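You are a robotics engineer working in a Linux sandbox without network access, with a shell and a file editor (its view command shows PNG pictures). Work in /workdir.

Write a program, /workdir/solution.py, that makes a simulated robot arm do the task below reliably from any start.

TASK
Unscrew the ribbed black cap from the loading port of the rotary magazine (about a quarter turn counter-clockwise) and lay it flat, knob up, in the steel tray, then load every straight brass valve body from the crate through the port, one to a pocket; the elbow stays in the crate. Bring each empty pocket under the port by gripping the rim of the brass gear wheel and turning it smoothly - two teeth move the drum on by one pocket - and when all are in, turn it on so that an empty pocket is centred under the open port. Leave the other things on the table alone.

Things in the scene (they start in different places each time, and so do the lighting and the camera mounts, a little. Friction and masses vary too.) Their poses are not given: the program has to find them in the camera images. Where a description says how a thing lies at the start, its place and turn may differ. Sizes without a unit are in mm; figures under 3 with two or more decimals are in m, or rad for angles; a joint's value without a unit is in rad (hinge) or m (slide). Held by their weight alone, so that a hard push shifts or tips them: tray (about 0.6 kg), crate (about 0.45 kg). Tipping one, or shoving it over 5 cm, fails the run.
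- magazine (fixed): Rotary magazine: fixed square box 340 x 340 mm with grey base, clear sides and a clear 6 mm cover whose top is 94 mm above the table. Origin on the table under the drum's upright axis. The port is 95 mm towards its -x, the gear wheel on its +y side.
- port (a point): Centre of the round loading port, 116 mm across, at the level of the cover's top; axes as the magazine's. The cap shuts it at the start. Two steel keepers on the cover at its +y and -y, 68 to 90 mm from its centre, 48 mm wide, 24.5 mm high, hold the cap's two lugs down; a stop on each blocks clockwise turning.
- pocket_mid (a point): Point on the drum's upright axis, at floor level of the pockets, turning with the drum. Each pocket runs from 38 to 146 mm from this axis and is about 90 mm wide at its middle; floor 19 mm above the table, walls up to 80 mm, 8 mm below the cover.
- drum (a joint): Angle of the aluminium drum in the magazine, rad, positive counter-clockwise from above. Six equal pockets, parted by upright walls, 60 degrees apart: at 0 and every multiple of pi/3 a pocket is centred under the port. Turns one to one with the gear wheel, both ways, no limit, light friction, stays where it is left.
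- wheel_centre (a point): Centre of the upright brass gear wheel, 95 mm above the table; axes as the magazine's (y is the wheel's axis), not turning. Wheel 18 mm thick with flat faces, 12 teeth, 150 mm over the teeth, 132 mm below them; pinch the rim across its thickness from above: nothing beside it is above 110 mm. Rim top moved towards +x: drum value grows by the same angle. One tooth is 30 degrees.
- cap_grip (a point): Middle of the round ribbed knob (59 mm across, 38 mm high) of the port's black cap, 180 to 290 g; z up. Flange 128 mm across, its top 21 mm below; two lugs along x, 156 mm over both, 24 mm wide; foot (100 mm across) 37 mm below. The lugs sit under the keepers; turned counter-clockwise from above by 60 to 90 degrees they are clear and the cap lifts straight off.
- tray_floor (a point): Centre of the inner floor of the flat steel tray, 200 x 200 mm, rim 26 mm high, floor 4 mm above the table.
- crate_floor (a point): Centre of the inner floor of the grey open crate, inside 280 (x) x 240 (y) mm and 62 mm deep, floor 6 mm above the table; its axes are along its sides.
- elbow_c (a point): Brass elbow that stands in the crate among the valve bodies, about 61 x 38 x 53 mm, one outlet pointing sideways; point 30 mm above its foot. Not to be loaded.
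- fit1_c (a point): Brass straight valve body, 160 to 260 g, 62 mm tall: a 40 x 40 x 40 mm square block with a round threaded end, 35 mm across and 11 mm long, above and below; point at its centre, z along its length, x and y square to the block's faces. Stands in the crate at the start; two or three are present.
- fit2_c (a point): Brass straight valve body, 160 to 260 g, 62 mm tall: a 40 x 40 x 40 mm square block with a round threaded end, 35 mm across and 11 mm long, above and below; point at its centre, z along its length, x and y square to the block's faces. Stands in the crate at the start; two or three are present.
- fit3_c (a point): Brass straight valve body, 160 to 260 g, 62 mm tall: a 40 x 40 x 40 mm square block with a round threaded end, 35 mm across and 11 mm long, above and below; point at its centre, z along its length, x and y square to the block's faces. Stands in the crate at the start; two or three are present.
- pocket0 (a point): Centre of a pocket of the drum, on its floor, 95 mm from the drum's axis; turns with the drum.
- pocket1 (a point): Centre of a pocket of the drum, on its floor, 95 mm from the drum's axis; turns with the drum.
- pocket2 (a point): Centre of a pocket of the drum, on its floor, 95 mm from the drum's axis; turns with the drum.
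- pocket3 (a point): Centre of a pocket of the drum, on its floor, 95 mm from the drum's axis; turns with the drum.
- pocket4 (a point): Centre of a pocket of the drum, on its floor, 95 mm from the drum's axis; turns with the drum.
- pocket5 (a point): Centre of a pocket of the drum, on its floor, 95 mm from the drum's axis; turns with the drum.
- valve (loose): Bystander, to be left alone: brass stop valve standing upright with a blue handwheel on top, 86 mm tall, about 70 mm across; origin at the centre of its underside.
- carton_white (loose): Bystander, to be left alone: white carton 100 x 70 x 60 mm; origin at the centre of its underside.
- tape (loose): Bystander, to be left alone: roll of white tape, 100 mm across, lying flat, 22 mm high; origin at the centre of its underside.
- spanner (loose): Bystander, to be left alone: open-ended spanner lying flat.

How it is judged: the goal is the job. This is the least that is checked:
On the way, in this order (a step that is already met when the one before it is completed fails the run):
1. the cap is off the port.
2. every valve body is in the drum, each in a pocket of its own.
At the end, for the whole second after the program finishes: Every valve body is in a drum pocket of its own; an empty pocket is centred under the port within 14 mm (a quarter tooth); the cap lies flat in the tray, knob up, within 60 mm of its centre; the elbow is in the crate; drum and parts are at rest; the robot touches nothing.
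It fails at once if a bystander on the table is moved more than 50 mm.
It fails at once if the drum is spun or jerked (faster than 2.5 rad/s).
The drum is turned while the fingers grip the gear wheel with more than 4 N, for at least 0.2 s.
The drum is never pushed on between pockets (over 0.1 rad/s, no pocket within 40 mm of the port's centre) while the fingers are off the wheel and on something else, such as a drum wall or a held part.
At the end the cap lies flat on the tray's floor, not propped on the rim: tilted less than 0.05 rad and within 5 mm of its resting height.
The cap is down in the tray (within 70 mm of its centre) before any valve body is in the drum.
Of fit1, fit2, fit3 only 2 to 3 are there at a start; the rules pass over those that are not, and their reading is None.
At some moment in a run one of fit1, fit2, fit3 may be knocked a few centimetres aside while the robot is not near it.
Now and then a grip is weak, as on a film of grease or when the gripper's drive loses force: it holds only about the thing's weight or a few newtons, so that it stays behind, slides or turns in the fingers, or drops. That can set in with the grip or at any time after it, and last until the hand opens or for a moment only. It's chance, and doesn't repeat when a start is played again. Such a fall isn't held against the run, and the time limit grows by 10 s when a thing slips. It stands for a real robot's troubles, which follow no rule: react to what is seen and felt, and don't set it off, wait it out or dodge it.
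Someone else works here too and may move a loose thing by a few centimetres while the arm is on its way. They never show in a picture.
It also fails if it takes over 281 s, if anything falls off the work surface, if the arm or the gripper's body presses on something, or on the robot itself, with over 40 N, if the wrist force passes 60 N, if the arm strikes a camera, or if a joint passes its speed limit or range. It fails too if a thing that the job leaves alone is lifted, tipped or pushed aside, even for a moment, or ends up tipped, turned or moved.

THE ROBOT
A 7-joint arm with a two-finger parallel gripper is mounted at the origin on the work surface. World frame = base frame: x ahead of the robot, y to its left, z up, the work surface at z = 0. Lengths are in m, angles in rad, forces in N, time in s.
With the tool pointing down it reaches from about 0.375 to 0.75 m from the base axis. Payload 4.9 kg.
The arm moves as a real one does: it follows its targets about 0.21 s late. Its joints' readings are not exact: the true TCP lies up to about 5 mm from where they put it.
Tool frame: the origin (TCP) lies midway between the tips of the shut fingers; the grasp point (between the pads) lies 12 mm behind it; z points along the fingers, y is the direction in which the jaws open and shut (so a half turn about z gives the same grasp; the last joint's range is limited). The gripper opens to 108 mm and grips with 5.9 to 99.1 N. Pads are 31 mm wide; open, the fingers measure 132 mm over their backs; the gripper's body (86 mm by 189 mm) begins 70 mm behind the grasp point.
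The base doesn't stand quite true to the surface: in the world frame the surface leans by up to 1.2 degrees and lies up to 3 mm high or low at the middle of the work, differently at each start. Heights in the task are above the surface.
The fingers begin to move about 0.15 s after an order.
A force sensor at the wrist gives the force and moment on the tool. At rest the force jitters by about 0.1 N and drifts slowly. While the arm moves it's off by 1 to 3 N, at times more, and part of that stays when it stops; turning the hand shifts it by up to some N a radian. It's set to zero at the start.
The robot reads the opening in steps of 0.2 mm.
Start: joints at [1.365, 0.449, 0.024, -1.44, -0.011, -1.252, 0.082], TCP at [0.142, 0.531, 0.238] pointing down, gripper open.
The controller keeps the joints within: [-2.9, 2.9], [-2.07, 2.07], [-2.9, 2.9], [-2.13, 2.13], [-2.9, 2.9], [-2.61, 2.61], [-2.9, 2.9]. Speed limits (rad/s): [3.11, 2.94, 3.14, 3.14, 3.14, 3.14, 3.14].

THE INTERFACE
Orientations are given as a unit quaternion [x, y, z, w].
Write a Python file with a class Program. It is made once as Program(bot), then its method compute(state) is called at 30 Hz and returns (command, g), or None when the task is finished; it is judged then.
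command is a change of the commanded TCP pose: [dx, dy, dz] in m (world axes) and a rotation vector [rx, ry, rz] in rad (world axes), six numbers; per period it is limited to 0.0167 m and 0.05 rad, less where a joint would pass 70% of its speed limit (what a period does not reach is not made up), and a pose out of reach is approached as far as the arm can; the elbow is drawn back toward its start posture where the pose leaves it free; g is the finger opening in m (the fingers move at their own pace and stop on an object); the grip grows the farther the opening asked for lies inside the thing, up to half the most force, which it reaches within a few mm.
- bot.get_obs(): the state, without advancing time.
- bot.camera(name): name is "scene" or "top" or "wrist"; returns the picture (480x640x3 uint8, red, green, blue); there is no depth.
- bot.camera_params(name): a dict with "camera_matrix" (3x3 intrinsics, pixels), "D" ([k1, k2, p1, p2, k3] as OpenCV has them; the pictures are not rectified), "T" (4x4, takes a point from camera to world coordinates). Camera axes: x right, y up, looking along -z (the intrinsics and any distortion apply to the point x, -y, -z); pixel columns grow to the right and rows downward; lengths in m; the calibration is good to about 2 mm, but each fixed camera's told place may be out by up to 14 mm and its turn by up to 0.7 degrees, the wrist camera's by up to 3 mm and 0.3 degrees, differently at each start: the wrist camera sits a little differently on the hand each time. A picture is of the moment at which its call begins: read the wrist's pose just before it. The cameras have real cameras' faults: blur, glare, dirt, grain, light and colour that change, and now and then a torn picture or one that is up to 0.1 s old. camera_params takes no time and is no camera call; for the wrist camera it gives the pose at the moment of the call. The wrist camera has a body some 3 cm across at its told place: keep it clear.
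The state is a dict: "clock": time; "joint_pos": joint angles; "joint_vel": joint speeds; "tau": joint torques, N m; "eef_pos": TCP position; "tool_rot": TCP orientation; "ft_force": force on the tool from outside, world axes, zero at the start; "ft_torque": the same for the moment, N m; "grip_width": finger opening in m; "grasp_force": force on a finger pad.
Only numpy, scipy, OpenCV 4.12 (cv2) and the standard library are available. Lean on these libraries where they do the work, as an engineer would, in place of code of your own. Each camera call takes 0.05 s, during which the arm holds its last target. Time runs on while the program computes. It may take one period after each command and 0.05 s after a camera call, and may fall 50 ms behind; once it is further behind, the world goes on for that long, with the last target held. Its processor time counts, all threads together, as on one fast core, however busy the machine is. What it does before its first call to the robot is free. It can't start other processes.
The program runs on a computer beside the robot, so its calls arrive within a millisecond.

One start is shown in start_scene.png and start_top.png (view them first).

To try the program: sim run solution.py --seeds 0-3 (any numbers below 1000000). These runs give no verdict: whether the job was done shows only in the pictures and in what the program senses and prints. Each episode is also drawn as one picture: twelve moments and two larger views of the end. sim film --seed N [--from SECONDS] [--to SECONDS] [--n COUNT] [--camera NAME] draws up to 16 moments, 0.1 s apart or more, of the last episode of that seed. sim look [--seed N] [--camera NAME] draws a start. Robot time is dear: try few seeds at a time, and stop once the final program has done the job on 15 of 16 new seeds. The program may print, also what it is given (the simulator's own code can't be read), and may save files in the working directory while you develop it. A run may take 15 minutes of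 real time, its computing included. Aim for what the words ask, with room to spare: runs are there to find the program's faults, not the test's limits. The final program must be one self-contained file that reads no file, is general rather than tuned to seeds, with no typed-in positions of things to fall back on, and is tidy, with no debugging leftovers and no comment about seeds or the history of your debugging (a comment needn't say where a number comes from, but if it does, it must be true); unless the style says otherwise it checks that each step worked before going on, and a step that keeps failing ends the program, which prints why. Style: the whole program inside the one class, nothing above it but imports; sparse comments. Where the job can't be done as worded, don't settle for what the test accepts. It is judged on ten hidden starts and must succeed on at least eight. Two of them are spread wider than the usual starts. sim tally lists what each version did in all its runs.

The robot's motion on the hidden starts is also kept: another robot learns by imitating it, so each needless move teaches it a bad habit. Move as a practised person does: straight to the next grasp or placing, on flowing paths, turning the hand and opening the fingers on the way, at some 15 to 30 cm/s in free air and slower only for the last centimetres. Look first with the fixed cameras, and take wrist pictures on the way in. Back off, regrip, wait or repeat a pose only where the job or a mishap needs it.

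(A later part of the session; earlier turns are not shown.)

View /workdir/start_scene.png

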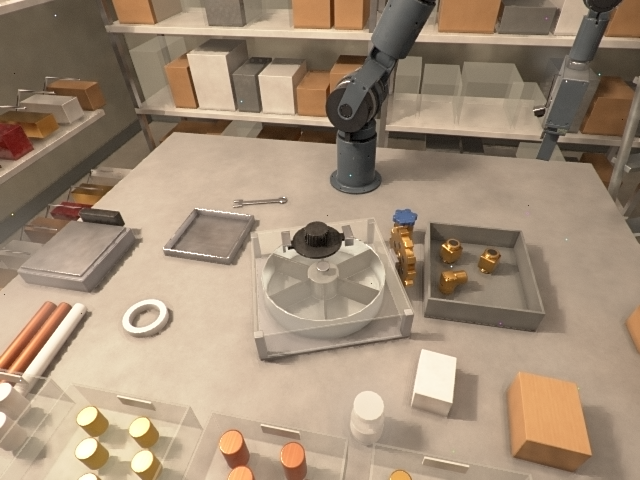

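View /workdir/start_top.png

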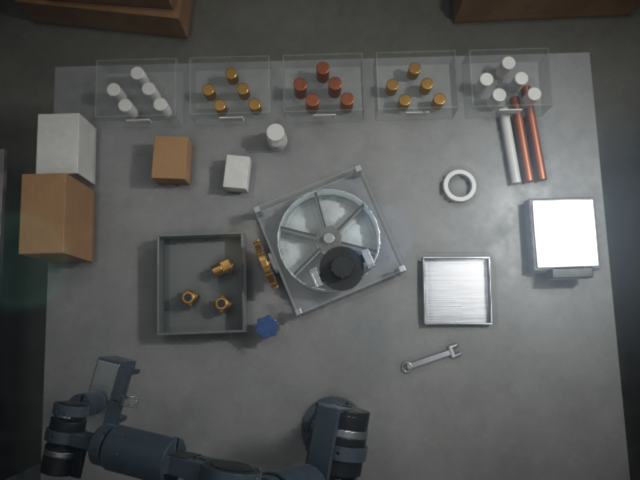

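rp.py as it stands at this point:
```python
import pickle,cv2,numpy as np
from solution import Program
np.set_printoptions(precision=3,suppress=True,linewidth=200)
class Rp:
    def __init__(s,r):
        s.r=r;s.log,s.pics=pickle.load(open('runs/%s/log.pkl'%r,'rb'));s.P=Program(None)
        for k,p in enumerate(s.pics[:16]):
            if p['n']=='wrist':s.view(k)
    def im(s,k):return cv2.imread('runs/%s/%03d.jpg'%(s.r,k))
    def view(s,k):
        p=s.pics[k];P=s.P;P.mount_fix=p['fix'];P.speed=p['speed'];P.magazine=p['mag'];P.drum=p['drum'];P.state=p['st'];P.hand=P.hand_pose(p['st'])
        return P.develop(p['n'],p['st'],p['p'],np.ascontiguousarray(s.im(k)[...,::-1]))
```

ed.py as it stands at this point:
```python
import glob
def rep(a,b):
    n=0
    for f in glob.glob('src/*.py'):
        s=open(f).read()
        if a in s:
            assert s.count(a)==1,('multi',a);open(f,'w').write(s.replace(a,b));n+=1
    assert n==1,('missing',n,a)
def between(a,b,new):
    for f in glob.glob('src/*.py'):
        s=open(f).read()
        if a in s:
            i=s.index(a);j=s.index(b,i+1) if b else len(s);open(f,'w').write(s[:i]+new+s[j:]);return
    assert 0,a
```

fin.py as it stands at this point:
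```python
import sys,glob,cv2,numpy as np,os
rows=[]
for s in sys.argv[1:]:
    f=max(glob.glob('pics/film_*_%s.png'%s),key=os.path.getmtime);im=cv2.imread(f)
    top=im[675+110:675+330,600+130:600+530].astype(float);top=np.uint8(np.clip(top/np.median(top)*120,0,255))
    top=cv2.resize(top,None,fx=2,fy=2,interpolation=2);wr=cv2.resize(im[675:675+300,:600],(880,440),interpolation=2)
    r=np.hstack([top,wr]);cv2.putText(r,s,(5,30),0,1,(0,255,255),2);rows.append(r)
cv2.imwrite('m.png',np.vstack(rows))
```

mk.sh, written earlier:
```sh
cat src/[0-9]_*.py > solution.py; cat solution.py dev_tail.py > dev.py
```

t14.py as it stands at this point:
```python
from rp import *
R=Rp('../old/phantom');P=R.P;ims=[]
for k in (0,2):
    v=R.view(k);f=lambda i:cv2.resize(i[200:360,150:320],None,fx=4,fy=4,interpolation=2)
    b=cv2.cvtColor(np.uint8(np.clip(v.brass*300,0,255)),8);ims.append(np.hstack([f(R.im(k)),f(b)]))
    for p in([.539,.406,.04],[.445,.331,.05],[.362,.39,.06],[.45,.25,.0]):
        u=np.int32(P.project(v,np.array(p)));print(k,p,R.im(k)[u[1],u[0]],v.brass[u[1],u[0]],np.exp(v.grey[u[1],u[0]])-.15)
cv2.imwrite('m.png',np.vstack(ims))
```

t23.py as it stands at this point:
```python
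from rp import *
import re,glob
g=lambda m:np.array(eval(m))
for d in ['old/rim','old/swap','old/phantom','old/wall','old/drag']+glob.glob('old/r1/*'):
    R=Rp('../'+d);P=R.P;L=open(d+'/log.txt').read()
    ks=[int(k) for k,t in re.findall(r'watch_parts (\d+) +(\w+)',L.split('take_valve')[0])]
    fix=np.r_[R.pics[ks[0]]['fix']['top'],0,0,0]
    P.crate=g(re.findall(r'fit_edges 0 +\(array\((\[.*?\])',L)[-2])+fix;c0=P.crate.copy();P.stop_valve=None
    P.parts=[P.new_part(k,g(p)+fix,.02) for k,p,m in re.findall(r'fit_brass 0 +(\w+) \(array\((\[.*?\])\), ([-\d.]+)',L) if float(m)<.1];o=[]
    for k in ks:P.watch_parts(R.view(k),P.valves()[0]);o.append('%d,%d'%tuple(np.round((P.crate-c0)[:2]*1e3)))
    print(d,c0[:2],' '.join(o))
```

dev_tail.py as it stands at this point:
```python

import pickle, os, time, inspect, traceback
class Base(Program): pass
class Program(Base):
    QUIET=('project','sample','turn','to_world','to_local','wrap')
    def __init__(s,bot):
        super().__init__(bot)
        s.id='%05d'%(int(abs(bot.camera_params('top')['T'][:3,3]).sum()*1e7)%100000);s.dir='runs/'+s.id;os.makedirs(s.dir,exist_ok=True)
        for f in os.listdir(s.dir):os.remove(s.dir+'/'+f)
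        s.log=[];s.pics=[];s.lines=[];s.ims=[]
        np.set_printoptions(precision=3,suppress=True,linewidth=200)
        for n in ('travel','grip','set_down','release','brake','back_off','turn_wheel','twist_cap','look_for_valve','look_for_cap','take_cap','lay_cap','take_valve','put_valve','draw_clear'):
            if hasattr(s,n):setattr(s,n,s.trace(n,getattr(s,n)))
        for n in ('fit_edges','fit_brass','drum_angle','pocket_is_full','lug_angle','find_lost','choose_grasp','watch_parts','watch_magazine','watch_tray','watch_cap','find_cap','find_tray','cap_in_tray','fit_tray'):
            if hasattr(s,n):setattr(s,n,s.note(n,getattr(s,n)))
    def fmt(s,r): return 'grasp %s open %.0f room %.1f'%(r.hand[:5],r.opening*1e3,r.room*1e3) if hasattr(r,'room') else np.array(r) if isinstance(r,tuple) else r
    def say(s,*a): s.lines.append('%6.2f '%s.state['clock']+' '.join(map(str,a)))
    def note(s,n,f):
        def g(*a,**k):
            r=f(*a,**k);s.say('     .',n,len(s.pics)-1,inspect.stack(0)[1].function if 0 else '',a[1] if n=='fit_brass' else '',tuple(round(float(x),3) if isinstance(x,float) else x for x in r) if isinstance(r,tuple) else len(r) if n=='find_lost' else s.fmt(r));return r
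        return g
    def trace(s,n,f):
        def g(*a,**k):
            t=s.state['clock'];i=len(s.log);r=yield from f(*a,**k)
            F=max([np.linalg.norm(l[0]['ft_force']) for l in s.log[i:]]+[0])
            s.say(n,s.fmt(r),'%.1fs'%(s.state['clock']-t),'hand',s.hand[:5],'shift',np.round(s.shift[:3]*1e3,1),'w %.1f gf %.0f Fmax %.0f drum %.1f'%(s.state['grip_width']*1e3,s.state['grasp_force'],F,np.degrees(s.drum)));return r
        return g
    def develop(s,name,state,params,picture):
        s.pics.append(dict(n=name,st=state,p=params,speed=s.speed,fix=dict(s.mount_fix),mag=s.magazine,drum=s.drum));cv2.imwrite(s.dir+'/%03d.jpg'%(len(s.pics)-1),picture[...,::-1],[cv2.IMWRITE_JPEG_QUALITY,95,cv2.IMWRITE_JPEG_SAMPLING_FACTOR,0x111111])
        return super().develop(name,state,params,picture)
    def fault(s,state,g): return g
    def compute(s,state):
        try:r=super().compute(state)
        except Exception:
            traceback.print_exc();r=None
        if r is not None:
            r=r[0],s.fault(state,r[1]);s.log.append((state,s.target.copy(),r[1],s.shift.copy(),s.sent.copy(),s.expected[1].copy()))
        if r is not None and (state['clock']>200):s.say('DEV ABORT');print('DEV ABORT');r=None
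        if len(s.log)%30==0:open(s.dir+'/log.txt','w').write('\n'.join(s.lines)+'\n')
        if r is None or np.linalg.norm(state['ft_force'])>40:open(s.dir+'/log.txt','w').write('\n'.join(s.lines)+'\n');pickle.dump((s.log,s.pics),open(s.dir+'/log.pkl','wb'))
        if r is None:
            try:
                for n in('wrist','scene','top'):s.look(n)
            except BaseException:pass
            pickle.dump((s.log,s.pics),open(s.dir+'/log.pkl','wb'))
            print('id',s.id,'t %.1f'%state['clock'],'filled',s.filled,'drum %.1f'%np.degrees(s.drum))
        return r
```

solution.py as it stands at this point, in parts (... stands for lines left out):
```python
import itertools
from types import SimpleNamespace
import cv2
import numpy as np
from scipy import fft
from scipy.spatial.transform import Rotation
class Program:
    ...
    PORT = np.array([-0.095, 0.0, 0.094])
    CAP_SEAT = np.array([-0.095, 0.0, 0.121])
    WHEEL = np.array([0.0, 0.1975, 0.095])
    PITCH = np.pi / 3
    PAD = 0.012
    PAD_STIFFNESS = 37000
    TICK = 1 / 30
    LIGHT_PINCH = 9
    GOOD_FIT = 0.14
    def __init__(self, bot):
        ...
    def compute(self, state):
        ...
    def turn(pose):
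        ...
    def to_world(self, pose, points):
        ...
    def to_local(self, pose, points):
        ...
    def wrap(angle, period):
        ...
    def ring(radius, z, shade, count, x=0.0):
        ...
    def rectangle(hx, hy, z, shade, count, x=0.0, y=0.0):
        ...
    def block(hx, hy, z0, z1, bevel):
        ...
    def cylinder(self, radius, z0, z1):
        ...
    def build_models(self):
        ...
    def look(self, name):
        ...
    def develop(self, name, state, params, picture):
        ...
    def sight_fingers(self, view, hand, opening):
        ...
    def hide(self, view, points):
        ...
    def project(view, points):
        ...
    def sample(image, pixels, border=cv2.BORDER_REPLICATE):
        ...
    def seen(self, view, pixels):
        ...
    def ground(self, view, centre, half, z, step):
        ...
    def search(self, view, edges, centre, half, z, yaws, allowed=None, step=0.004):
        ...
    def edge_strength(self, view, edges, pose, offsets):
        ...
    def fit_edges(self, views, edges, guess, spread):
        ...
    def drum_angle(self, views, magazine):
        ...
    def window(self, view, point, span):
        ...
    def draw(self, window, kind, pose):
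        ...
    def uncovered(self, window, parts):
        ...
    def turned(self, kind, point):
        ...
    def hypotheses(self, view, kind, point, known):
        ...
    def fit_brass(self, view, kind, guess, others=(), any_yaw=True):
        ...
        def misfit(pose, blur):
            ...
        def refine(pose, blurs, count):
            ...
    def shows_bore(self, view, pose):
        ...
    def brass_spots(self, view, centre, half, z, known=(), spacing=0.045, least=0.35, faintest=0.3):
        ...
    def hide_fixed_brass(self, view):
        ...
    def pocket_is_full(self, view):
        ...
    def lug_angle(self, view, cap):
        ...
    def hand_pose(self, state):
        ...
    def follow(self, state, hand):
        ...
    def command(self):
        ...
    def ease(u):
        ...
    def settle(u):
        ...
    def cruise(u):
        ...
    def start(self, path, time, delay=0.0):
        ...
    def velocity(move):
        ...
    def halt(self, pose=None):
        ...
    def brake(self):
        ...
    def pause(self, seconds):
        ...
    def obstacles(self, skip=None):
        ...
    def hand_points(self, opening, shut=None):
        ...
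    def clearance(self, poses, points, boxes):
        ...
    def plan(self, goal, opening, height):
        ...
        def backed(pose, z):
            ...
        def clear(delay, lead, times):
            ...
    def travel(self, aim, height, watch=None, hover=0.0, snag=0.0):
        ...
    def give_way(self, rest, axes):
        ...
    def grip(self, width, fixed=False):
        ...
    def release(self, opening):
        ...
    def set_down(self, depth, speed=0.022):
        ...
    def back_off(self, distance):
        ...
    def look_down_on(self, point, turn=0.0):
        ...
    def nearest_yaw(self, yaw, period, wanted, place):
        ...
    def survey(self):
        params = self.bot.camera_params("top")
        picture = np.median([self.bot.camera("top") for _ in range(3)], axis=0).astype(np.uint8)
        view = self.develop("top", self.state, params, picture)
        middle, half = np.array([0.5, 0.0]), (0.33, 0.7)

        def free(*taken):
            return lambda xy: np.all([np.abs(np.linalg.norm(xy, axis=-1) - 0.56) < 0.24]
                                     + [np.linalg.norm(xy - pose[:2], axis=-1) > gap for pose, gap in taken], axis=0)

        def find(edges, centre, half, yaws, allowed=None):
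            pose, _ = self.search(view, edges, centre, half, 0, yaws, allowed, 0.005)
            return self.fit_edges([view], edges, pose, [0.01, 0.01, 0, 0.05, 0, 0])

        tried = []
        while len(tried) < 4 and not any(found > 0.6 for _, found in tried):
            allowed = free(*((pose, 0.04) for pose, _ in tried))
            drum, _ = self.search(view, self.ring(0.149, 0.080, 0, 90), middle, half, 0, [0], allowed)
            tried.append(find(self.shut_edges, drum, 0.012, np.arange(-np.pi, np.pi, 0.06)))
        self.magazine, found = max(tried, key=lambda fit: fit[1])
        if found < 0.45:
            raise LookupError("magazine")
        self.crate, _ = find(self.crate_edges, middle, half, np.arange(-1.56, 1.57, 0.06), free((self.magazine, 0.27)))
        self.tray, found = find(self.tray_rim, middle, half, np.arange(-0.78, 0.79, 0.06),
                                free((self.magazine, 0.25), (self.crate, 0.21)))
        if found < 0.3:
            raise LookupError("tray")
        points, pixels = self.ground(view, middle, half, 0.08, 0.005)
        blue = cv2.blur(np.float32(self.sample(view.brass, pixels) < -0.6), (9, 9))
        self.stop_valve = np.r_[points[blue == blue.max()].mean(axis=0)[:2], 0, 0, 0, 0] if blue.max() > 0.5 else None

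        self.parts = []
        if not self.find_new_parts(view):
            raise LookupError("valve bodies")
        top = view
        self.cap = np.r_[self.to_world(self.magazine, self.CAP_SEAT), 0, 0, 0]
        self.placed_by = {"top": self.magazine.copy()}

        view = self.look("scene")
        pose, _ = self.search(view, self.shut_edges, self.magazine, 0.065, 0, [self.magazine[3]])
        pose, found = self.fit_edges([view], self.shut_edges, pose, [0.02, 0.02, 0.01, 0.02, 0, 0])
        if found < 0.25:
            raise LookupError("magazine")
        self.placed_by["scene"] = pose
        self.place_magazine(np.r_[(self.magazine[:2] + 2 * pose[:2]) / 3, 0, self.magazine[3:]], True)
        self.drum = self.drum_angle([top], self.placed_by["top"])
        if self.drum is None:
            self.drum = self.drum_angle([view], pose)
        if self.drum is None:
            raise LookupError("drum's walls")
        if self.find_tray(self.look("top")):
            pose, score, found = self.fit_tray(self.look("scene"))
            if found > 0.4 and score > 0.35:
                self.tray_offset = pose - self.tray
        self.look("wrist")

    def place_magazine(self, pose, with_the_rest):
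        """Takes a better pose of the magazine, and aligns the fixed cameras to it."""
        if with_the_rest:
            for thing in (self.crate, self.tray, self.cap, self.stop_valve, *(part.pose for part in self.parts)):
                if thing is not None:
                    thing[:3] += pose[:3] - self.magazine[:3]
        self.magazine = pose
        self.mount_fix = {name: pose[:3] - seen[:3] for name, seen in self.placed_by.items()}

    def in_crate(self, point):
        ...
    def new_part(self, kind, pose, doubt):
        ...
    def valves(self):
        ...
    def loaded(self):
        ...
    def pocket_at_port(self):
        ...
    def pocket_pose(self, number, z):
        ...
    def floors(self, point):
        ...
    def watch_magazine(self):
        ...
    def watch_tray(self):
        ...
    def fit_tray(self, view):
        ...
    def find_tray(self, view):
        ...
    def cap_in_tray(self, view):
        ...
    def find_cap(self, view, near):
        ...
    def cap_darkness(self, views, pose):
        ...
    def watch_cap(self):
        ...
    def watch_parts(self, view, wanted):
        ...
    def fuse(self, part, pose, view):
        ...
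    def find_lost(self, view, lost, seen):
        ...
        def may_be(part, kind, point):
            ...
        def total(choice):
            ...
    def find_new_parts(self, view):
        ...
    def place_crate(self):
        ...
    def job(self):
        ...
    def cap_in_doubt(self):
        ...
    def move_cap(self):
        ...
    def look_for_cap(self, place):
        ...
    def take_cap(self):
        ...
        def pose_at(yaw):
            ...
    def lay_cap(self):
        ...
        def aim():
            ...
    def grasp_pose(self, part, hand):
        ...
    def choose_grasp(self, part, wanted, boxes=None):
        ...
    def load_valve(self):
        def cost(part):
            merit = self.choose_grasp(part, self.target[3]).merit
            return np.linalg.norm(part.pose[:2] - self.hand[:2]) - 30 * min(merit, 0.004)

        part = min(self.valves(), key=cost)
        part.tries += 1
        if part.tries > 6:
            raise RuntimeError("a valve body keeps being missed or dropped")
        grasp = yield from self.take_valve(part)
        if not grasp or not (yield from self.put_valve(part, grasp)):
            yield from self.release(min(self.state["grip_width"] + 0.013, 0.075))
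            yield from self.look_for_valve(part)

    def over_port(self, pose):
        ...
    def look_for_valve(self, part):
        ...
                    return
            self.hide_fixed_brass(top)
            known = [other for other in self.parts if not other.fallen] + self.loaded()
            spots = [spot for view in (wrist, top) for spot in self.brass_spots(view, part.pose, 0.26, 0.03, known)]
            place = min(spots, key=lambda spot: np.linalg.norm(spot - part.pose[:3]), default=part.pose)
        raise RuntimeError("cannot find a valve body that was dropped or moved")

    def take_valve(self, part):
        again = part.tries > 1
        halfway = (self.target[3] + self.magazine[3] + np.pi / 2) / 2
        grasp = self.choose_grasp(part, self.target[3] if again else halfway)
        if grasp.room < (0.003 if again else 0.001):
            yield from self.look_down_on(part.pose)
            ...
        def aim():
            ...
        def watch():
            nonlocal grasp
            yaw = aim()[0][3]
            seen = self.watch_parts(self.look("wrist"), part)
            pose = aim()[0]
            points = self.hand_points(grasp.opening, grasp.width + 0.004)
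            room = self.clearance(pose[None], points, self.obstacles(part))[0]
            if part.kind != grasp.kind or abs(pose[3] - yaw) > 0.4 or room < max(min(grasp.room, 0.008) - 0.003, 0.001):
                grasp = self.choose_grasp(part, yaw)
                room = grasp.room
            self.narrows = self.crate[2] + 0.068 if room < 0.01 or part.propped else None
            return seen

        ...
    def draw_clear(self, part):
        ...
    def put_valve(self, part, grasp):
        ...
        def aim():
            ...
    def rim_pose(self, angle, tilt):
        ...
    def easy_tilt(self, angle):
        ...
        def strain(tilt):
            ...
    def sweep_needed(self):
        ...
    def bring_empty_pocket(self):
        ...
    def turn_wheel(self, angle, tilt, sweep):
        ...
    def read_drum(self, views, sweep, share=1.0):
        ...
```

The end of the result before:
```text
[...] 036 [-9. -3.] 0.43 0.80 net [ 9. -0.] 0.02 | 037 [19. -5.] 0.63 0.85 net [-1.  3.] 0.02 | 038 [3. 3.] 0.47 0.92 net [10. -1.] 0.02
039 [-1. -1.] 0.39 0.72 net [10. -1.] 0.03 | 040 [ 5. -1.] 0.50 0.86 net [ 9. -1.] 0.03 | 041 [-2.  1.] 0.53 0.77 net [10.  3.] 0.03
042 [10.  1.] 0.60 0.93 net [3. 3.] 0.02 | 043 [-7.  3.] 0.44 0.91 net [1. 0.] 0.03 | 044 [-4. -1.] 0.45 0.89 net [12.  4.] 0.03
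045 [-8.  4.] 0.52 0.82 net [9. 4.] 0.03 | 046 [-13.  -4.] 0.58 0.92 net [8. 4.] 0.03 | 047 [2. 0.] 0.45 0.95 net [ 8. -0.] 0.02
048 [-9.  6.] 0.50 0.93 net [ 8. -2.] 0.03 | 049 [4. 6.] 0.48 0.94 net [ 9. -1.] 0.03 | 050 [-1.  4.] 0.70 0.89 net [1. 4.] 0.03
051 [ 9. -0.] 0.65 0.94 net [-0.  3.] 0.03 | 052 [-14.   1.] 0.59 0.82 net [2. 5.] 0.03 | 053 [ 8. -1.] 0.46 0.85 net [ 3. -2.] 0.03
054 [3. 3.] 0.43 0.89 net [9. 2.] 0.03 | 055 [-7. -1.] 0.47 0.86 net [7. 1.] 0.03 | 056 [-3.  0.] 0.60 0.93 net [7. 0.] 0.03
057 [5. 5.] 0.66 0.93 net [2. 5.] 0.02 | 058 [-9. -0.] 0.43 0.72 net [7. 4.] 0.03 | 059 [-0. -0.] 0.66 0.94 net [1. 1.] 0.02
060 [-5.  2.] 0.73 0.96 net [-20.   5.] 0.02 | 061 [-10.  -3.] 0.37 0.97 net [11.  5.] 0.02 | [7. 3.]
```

```bash
cd /workdir && cat > t27.py <<'E'
from rp import *
import re,glob
exec(open('t12.py').read().split('rng=')[0])
ims=[]
for r in ['old/rim','old/swap','old/phantom','old/wall','old/drag','old/r1/60549','old/r1/62375','old/r1/05054']:
    R=Rp('../'+r);d={'st':R.pics[0]['st']}
    for n in('top','scene','wrist'):
        k=[i for i,p in enumerate(R.pics) if p['n']==n][0];d[n+'_p']=R.pics[k]['p'];d[n]=[np.ascontiguousarray(R.im(k)[...,::-1])]*3
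    P=Program(B(d));P.state=d['st'];P.survey();v=P.look('scene');c0=P.crate.copy()
    mid=np.r_[np.mean([p.pose[:3] for p in P.valves()],axis=0),0,0,0]
    bores=np.vstack([P.ring(q,.031,0,20)+np.r_[p.pose[:3]-mid[:3],0,0,0,0] for p in P.valves() for q in(.0115,.0175)])
    po,sc=P.search(v,bores,mid,.03,mid[2],[0],step=.0015);off=(po-mid)[:2]
    po,s2=P.search(v,P.crate_edges,c0,.06,c0[2],[c0[3]],step=.003);po,fo=P.fit_edges([v],P.crate_edges,po,[.01,.01,0,.03,0,0]);net=(po-c0)[:2]-off
    L=open(r+'/log.txt').read();ks=[int(k) for k in re.findall(r'watch_parts (\d+)',L.split('take_valve')[0])]
    k=min(ks,key=lambda k:np.linalg.norm(R.pics[k]['p']['T'][:2,3]-c0[:2])+.3*R.pics[k]['speed']-.5*R.pics[k]['p']['T'][2,3])
    w=R.view(k);c=c0.copy();c[2]=R.P.magazine[2];S=[]
    for p in P.parts:
        g=p.pose+np.r_[R.P.magazine[:3]-P.magazine[:3],0,0,0];q,m,sh=P.fit_brass(w,p.kind,g,(),False)
        if m<.15 and sh>.8:S.append((q-p.pose)[:2])
    if not S:continue
    c[:2]+=np.median(S,axis=0);print(r,net*1e3,po[3]-c0[3],len(S))
    im=cv2.resize(R.im(k),None,fx=3,fy=3,interpolation=2)
    for cc,col in((c,(0,0,255)),(c+np.r_[net,0,po[3]-c0[3],0,0],(0,255,0))):
        for u in P.project(w,P.to_world(cc,P.rectangle(.1425,.1225,.068,0,10)[:,:3])):cv2.circle(im,tuple(np.int32((u+.5)*3)),2,col,-1)
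    u=P.project(w,c[:3]+[0,0,.068])*3;ims.append(cv2.getRectSubPix(im,(660,660),(float(u[0]),float(u[1]))))
ims+=[ims[0]*0]*2
cv2.imwrite('m.png',np.vstack([np.hstack(ims[k:k+3]) for k in range(0,len(ims)-2,3)]))
E
python3 t27.py
```

View /workdir/m.png

```text
old/rim [-19.9   4.7] -0.019183963543240198 2
old/swap [-0.2  4. ] -0.012775346388235763 2
old/phantom [11.1  5.4] 0.012048970475938017 3
old/wall [8.8 2.2] -0.002293241832379854 4
old/drag [ 2.6 -1.7] 0.009228687774924487 3
old/r1/60549 [1.8 3.7] -0.02093121643352135 1
old/r1/62375 [4.  3.7] 0.005329495533963877 3
old/r1/05054 [0.8 5. ] -0.01092687080610396 2
```

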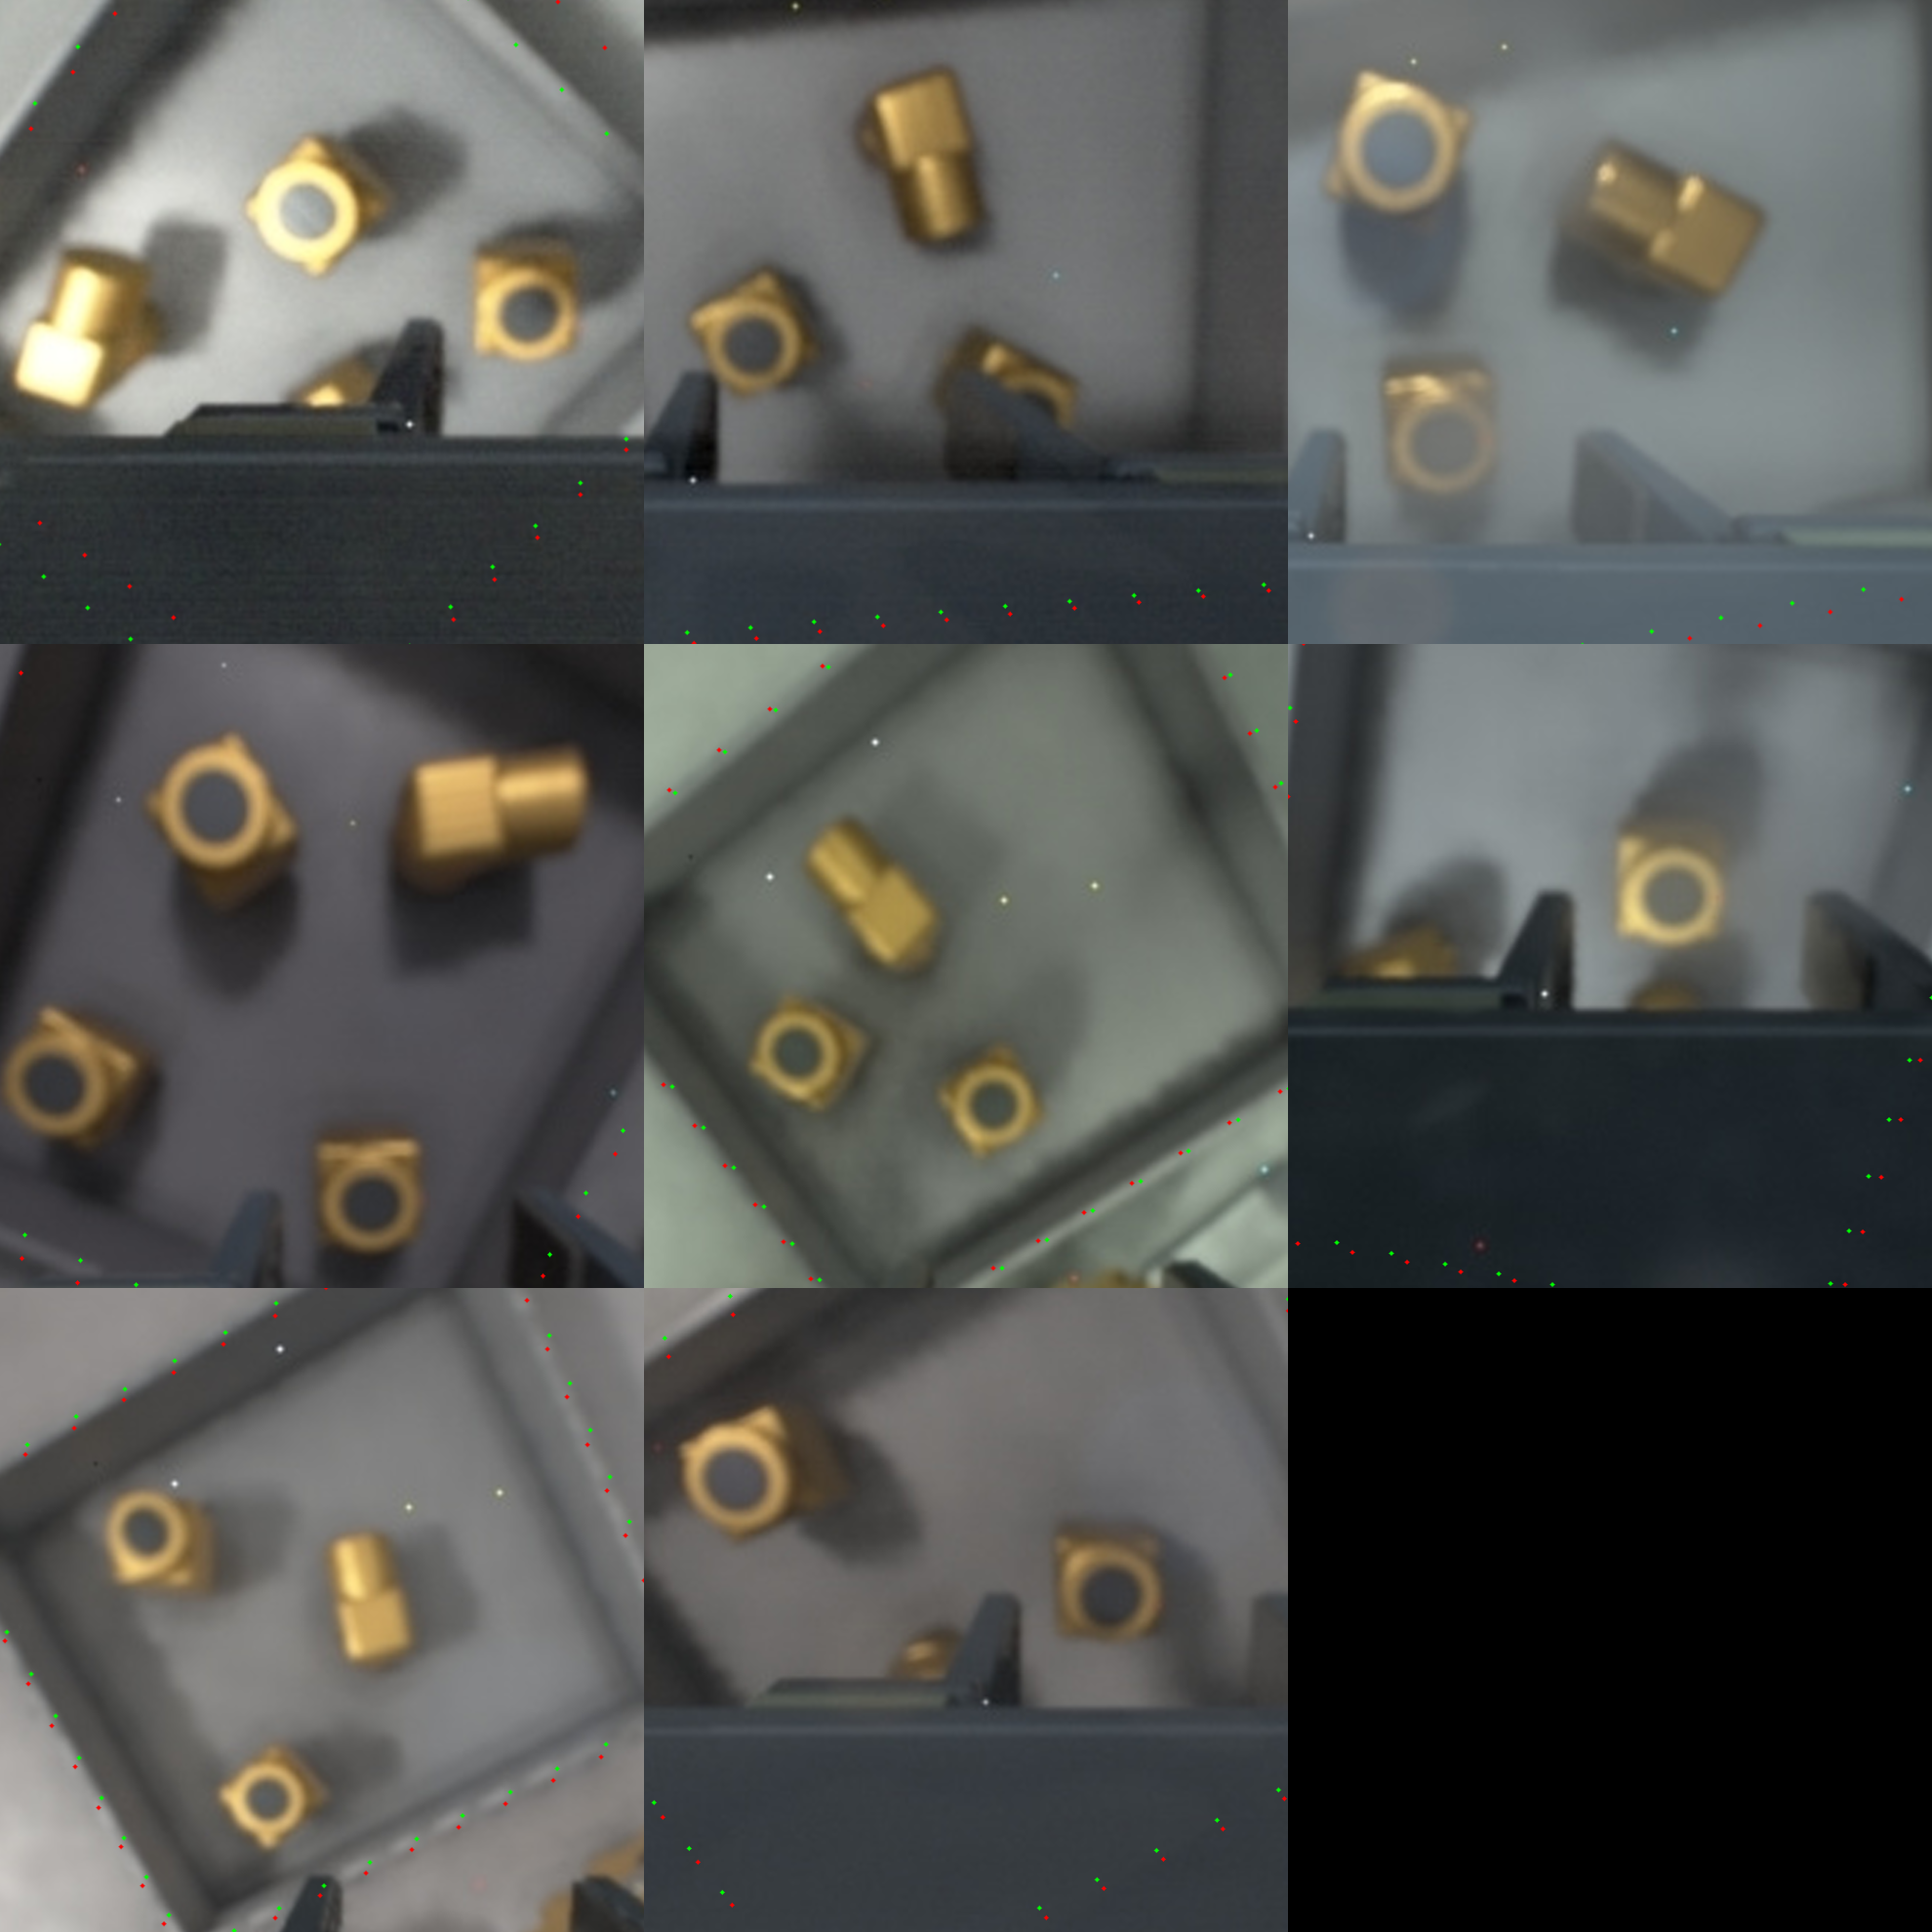

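```bash
cd /workdir && python3 - <<'E'
from ed import *
between('''        if self.find_tray(self.look("top")):
            pose, score''','''    def place_magazine''','''        top, scene = self.look("top"), self.look("scene")
        self.check_crate(scene)
        self.find_new_parts(top)
        if self.find_tray(top):
            pose, score, found = self.fit_tray(scene)
            if found > 0.4 and score > 0.35:
                self.tray_offset = pose - self.tray
        self.look("wrist")

    def check_crate(self, view):
        """From above the crate's shadow can pass for its rim; a side view, aligned on the bores, tells them apart."""
        middle = np.r_[np.mean([part.pose[:3] for part in self.valves()], axis=0), 0, 0, 0]
        bores = np.vstack([self.ring(radius, 0.031, 0, 20) + np.r_[part.pose[:3] - middle[:3], 0, 0, 0, 0]
                           for part in self.valves() for radius in (0.0115, 0.0175)])
        seen_at, _ = self.search(view, bores, middle, 0.03, middle[2], [0], step=0.0015)
        pose, _ = self.search(view, self.crate_edges, self.crate, 0.06, self.crate[2], [self.crate[3]], step=0.003)
        pose, found = self.fit_edges([view], self.crate_edges, pose, [0.01, 0.01, 0, 0.03, 0, 0])
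        change = pose - self.crate - (seen_at - middle)
        if found > 0.55:
            self.crate += change * (0.5 if np.linalg.norm(change[:2]) < 0.015 else 1)
        for part in self.parts:
            part.home = self.to_local(self.crate, part.pose[:3])

''')
rep('''if room < 0.01 or part.propped''','''if room < 0.012 or part.propped''')
E
sh mk.sh; python3 -m pyflakes solution.py; awk 'length>120' solution.py; cat > t28.py <<'E'
exec(open('t12.py').read().split('rng=')[0])
import glob
ims=[];cnt=[]
for f in sorted(glob.glob('d/g*.pkl')):
    d=pickle.load(open(f,'rb'));P=Program(B(d));P.state=d['st'];P.survey();cnt.append('%d'%len(P.parts))
    if f[3:6] in('011','034','060','061','021','044'):
        v=P.look('top');im=cv2.resize(d['top'][0][...,::-1],None,fx=4,fy=4,interpolation=2)
        for u in P.project(v,P.to_world(P.crate,P.rectangle(.1425,.1225,.068,0,6)[:,:3])):cv2.circle(im,tuple(np.int32((u+.5)*4)),2,(0,255,0),-1)
        u=P.project(v,P.crate[:3]+[0,0,.05])*4;im=cv2.getRectSubPix(im,(520,520),(float(u[0]),float(u[1])));cv2.putText(im,f[3:6],(3,20),0,.7,(0,255,255));ims.append(im)
print(''.join(cnt));cv2.imwrite('m.png',np.vstack([np.hstack(ims[:3]),np.hstack(ims[3:])]))
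E
python3 t28.py; rm -rf runs/*; ( sed "s/state\['clock'\]>200/state['clock']>36/" dev.py; cat <<'E'
class B4(Program):pass
class Program(B4):
    def move_cap(s):
        yield from s.pause(6.4)
        yield from super().move_cap()
E
) > exp.py; sim run exp.py --seeds 706 | cut -c1-190; . ./mkf.sh; show;  awk '$1>23.3' runs/*/log.txt | grep -E "choose|travel" | cut -c1-150
```

View /workdir/m.png

```text
34443343333434434343444344343434333433444444344344434344433443
seed 706: ran (37.53 s, 0.26 s of it while the program computed)
  peaks (forces smoothed over 0.04 s; joint_speed as a share of its limit): {'wrist_N': 23.97, 'joint_speed': 0.44}; upsets: ['fit3 knocked at 24.2 s']
  printed:
    The cap is not where it should be: looking for it.
    DEV ABORT
    id 55785 t 36.0 filled set() drum 0.0
seed 706 drawn, picture: /workdir/pics/film_126_706.png
1 run
runs/55785
 13.32 take_cap True 6.4s hand [ 0.517 -0.029  0.112  1.307 -0.   ] w 58.8 gf 8 Fmax 2 drum -26.4
 13.72 travel touched 0.4s hand [ 0.516 -0.029  0.124  1.351  0.   ] w 58.8 gf 14 Fmax 4 drum -26.4
 13.72 lay_cap False 0.4s hand [ 0.516 -0.029  0.124  1.351  0.   ] w 58.8 gf 14 Fmax 4 drum -26.4
 15.19 look_for_cap None 1.3s hand [ 0.508 -0.068  0.249  1.35   0.   ] w 94.9 gf 0 Fmax 2 drum -26.4
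 19.41 take_cap True 4.2s hand [ 0.52  -0.033  0.112  1.984 -0.   ] w 58.4 gf 50 Fmax 14 drum -26.4
 23.23 lay_cap True 3.8s hand [ 0.521 -0.459  0.031  1.464 -0.   ] w 61.5 gf 0 Fmax 10 drum -26.4
 29.31 turn_wheel [0.221 0.225] 1.4s hand [ 0.623  0.168  0.14  -0.015  0.226] w 18.1 gf 17 Fmax 22 drum 0.0
 33.69 take_valve grasp [-0.016  0.    -0.004  0.     0.   ] open 66 room 9.2 4.1s hand [ 0.593  0.344  0.034  0.697 -0.   ] w 39.8 gf 49 Fmax 5 drum 0.0
 36.02 DEV ABORT
 27.11 travel arrived 3.9s hand [ 0.602  0.168  0.148 -0.015 -0.224] shift [-0.3  0.6  0. ] w 52.0 gf 0 Fmax 3 drum -25.8
 29.61      . choose_grasp 29   grasp [ 0.     0.    -0.004  0.     0.   ] open 66 room 17.8
 29.61      . choose_grasp 29   grasp [ 0.     0.    -0.004  0.     0.   ] open 66 room 17.9
 29.61      . choose_grasp 29   grasp [ 0.     0.    -0.004 -1.571  0.   ] open 66 room 28.4
 29.61      . choose_grasp 29   grasp [ 0.     0.    -0.004  0.     0.   ] open 66 room 17.9
 30.76      . choose_grasp 34   grasp [-0.016  0.    -0.004  0.     0.   ] open 66 room 9.2
 33.23 travel arrived 3.6s hand [0.593 0.344 0.036 0.697 0.001] shift [18.5 -0.1  0.1] w 66.0 gf 1 Fmax 5 drum 0.0
```

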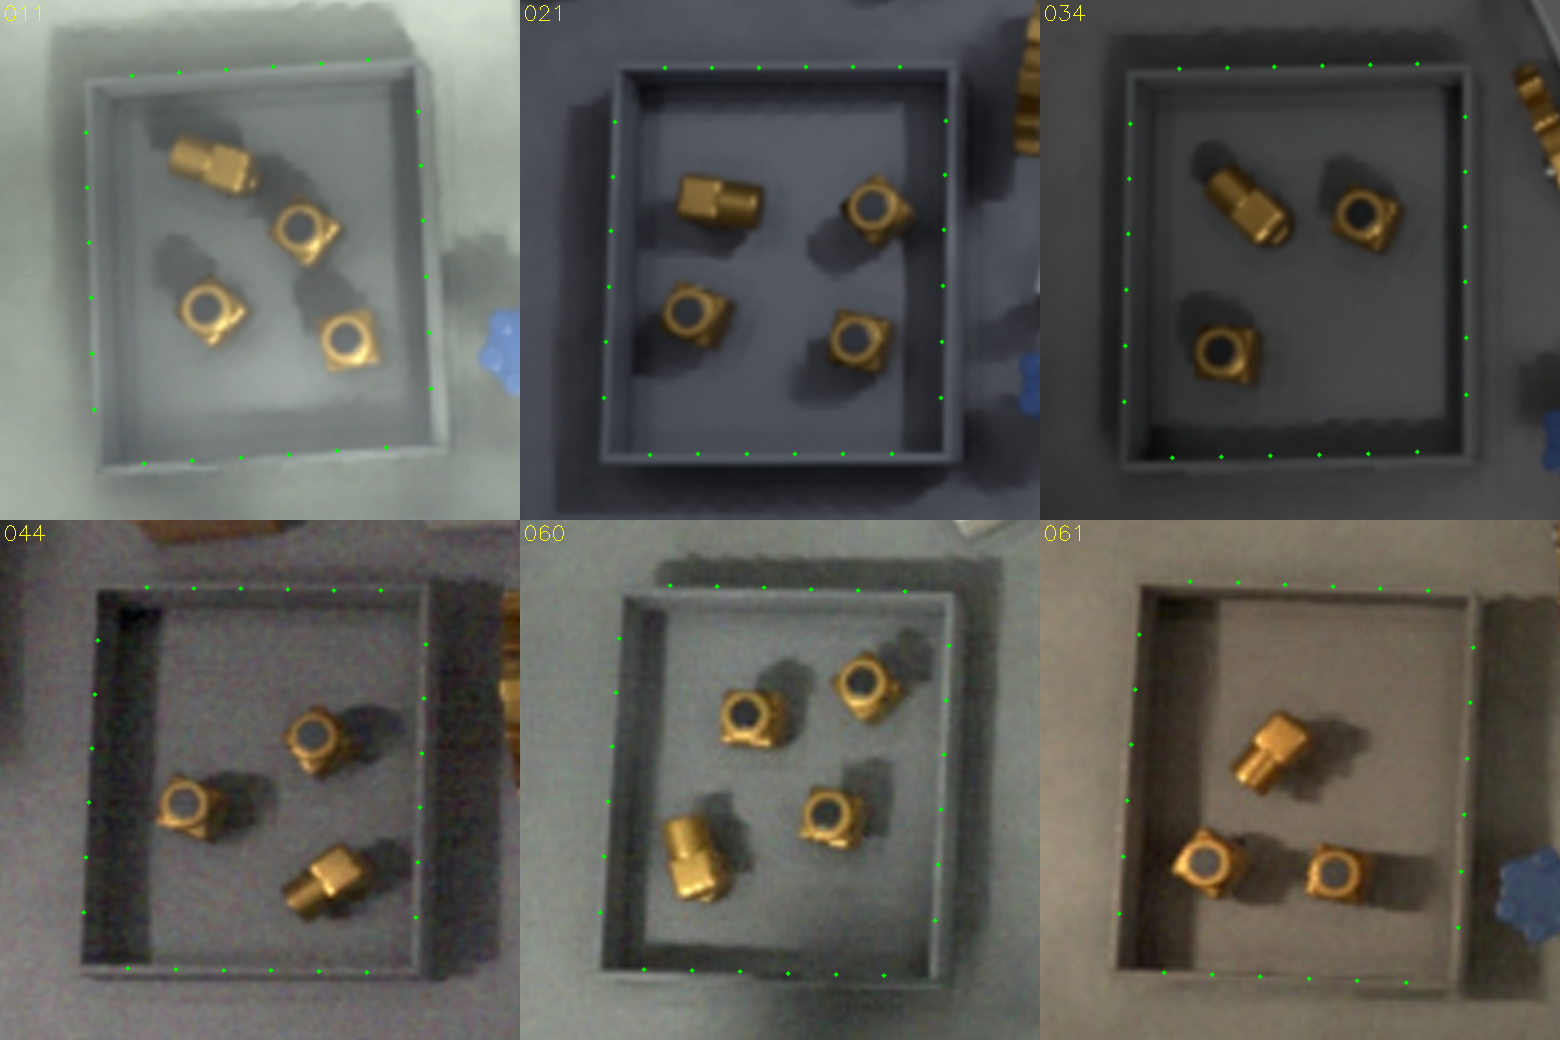

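```bash
cd /workdir && sh mk.sh; md5sum solution.py | tee final.txt; wc -l solution.py; cat fin.py; sim run solution.py --seeds 800-803 2>&1 | grep -v drawn | sed 's/(forces.*limit)//' | cut -c1-260 | tee -a final.txt; python3 fin.py 800 801 802 803
```

```text
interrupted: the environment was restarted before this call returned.
```

Call bash:
```json
{"restart": true}
```

```bash
cd /workdir; md5sum solution.py; cat final.txt; wc -l solution.py; python3 -m pyflakes solution.py; nproc; pgrep -af "sim " | head; timeout 30 sim tally | tail -30 | cut -c1-260; ls -lt | head -8
```

```text
9e25444dff743453102570d744e8817e  solution.py
9e25444dff743453102570d744e8817e  solution.py
1377 solution.py
4
versions 1-23: 102 runs
version 24, dev.py: 1 runs, on seeds 306; peak wrist force 23 N, highest fall 0 mm, largest shift of a thing to be left alone 0 mm
version 25, exp.py: 1 runs, on seeds 306; peak wrist force 24 N, highest fall 0 mm, largest shift of a thing to be left alone 0 mm
version 26, solution.py: 4 runs, on seeds 500-503; peak wrist force 31 N, highest fall 2 mm, largest shift of a thing to be left alone 0 mm
version 27, exp.py: 1 runs, on seeds 503; peak wrist force 12 N, highest fall 0 mm, largest shift of a thing to be left alone 0 mm
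version 28, exp.py: 1 runs, on seeds 501; peak wrist force 23 N, highest fall 0 mm, largest shift of a thing to be left alone 0 mm
version 29, solution.py: 4 runs, on seeds 600-603; peak wrist force 25 N, highest fall 0 mm, largest shift of a thing to be left alone 0 mm
version 30, exp.py: 1 runs, on seeds 600; peak wrist force 23 N, highest fall 0 mm, largest shift of a thing to be left alone 0 mm
version 31, solution.py: 8 runs, on seeds 700-707; peak wrist force 76 N, highest fall 5 mm, largest shift of a thing to be left alone 0 mm
version 32, exp.py: 1 runs, on seeds 706; peak wrist force 28 N, highest fall 0 mm, largest shift of a thing to be left alone 0 mm
version 33, exp.py: 1 runs, on seeds 706; peak wrist force 78 N, highest fall 0 mm, largest shift of a thing to be left alone 0 mm
version 34, exp.py: 1 runs, on seeds 706; peak wrist force 24 N, highest fall 2 mm, largest shift of a thing to be left alone 0 mm
version 35, solution.py as it stands: 4 runs, on seeds 800-803; peak wrist force 1 N, highest fall 0 mm, largest shift of a thing to be left alone 0 mm
total 7236
-rw-r--r--  1 agent agent      46 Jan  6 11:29 final.txt
-rw-r--r--  1 agent agent   81967 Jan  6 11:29 dev.py
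-rw-r--r--  1 agent agent   78532 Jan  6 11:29 solution.py
drwxr-xr-x  2 agent agent    4096 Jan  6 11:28 pics
drwxr-xr-x  3 agent agent    4096 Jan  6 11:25 runs
-rw-r--r--  1 agent agent   82099 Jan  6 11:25 exp.py
-rw-r--r--  1 agent agent 1388786 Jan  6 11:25 m.png
```

```bash
cd /workdir; timeout 270 sim run solution.py --seeds 800-803 > r1.txt 2>&1; grep -v drawn r1.txt | sed 's/(forces.*limit)//' | cut -c1-260 | tee -a final.txt; timeout 20 python3 fin.py 800 801 802 803; cp m.png m1.png; (nohup timeout 300 sim run solution.py --seeds 804-807 > r2.txt 2>&1 &)
```

View /workdir/m1.png

```text
Traceback (most recent call last):
  File "/workdir/fin.py", line 4, in <module>
    f=max(glob.glob('pics/film_*_%s.png'%s),key=os.path.getmtime);im=cv2.imread(f)
ValueError: max() iterable argument is empty
```

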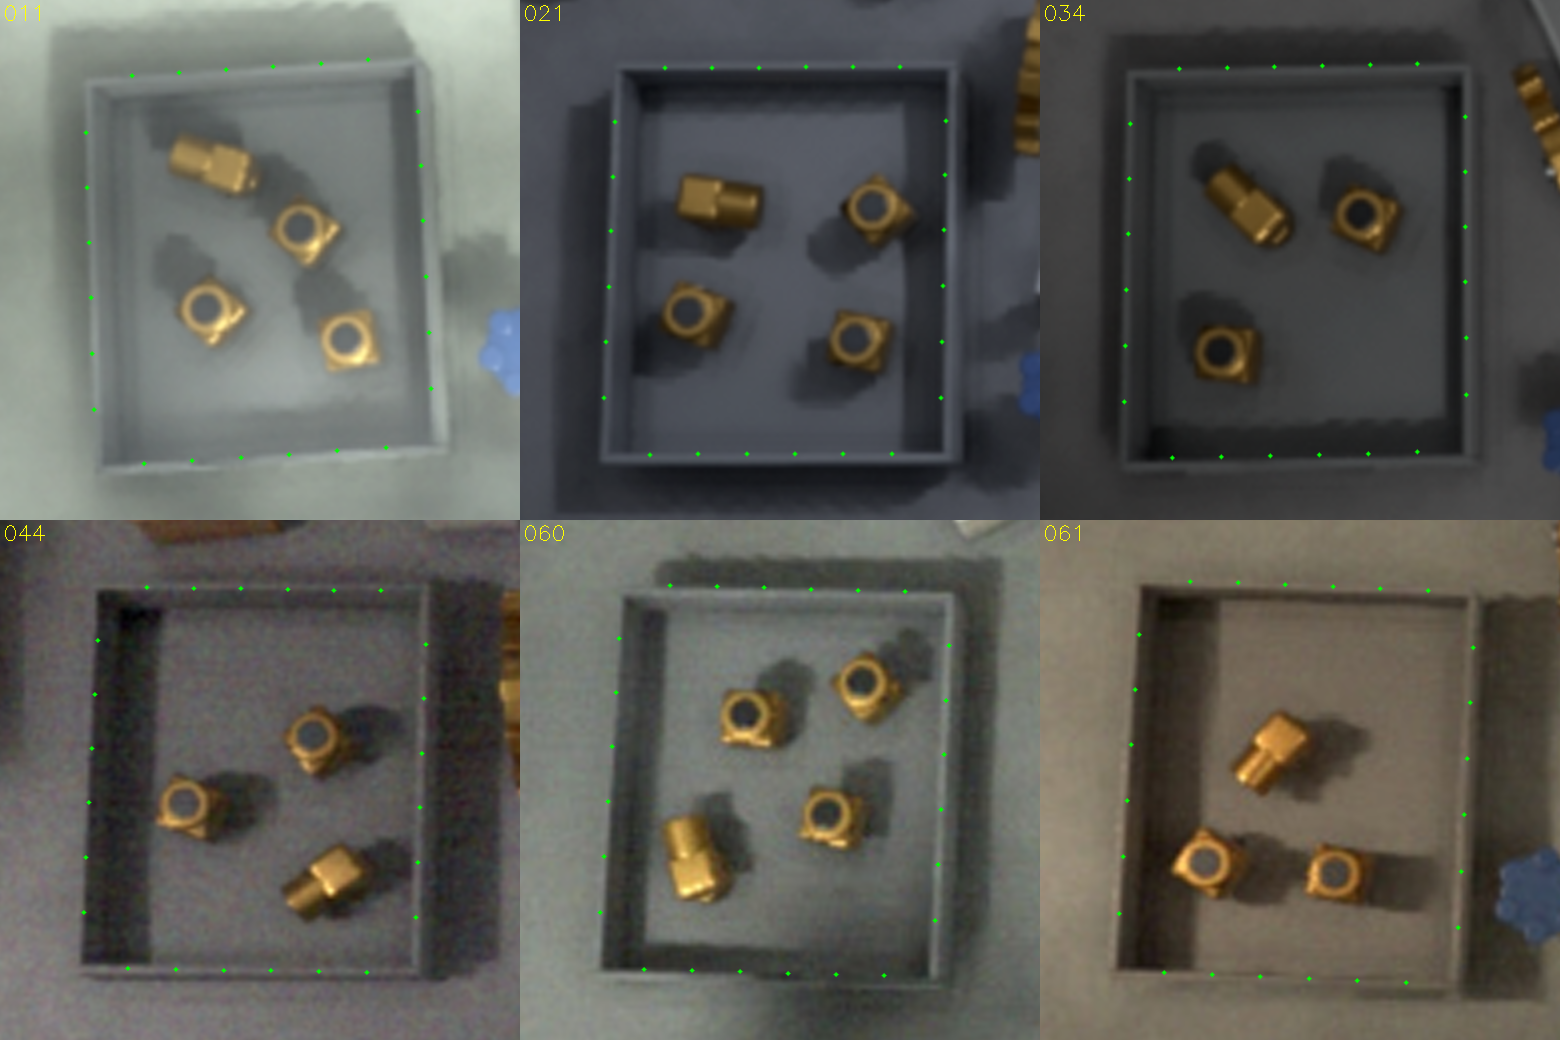

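```bash
cd /workdir; cat r1.txt r2.txt | cut -c1-200; ps -eo pid,etimes,pcpu,args --sort=-pcpu | head -12 | cut -c1-160; ls -lt pics | head -6; timeout 15 sim tally | tail -2 | cut -c1-260; ls -ld --time-style=full-iso runs/* | tail -4; ls -l --time-style=full-iso pics | grep -E "_(70[0-7]|60[0-3])" | sort -k7 | awk '{print $7,$9}' | tail -24; ls *.py | tr '\n' ' '
```

```text
  PID ELAPSED %CPU COMMAND
 7897     922  0.6 [kdamond.0]
total 136320
-rw-r--r-- 1 agent agent 1680019 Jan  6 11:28 film_126_706.png
-rw-r--r-- 1 agent agent 1274848 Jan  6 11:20 part_14_706.png
-rw-r--r-- 1 agent agent 1476625 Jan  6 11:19 part_13_706.png
-rw-r--r-- 1 agent agent 1608510 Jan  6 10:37 film_125_706.png
-rw-r--r-- 1 agent agent 1878350 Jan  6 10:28 film_124_706.png
version 34, exp.py: 1 runs, on seeds 706; peak wrist force 24 N, highest fall 2 mm, largest shift of a thing to be left alone 0 mm
version 35, solution.py as it stands: 8 runs, on seeds 800-803; peak wrist force 33 N, highest fall 1 mm, largest shift of a thing to be left alone 0 mm
drwxr-xr-x 2 agent agent 4096 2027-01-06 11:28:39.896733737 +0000 runs/55785
10:15:35.796582642 film_114_600.png
10:15:36.402142947 film_114_601.png
10:15:36.412872386 film_114_602.png
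10:15:36.423177493 film_114_603.png
10:15:58.447487634 part_8_600.png
10:16:01.698956498 part_9_600.png
10:16:04.883831500 part_10_603.png
10:16:08.460621844 part_11_603.png
10:18:14.393062088 film_115_600.png
10:18:17.771788947 part_12_600.png
10:23:18.183457010 film_119_700.png
10:23:18.194324467 film_119_701.png
10:23:18.204849771 film_119_702.png
10:23:18.216933520 film_119_703.png
10:27:14.848574037 film_123_704.png
10:27:14.962557121 film_123_705.png
10:27:14.972441176 film_123_706.png
10:27:14.978984064 film_123_707.png
10:28:50.771396042 film_124_706.png
10:37:02.952317424 film_125_706.png
11:19:29.304714761 part_13_706.png
11:20:19.109827927 part_14_706.png
11:28:48.447160212 film_126_706.png
an.py an2.py dev.py dev_tail.py ed.py ends.py exp.py fa.py faults.py fb.py fin.py fly.py grab.py kin.py mont.py p0.py pl.py rp.py salv.py sheet.py sol_prev.py solution.py st.py t1.py t10.py t11.py t12.py t13.py t14.py t15.py t16.py t17.py t18.py t19.py t2.py t20.py t21.py t22.py t23.py t24.py t25.py t26.py t27.py t28.py t3.py t4.py t5.py t6.py t7.py t8.py t9.py tl.py tz.py wa.py z.py
```

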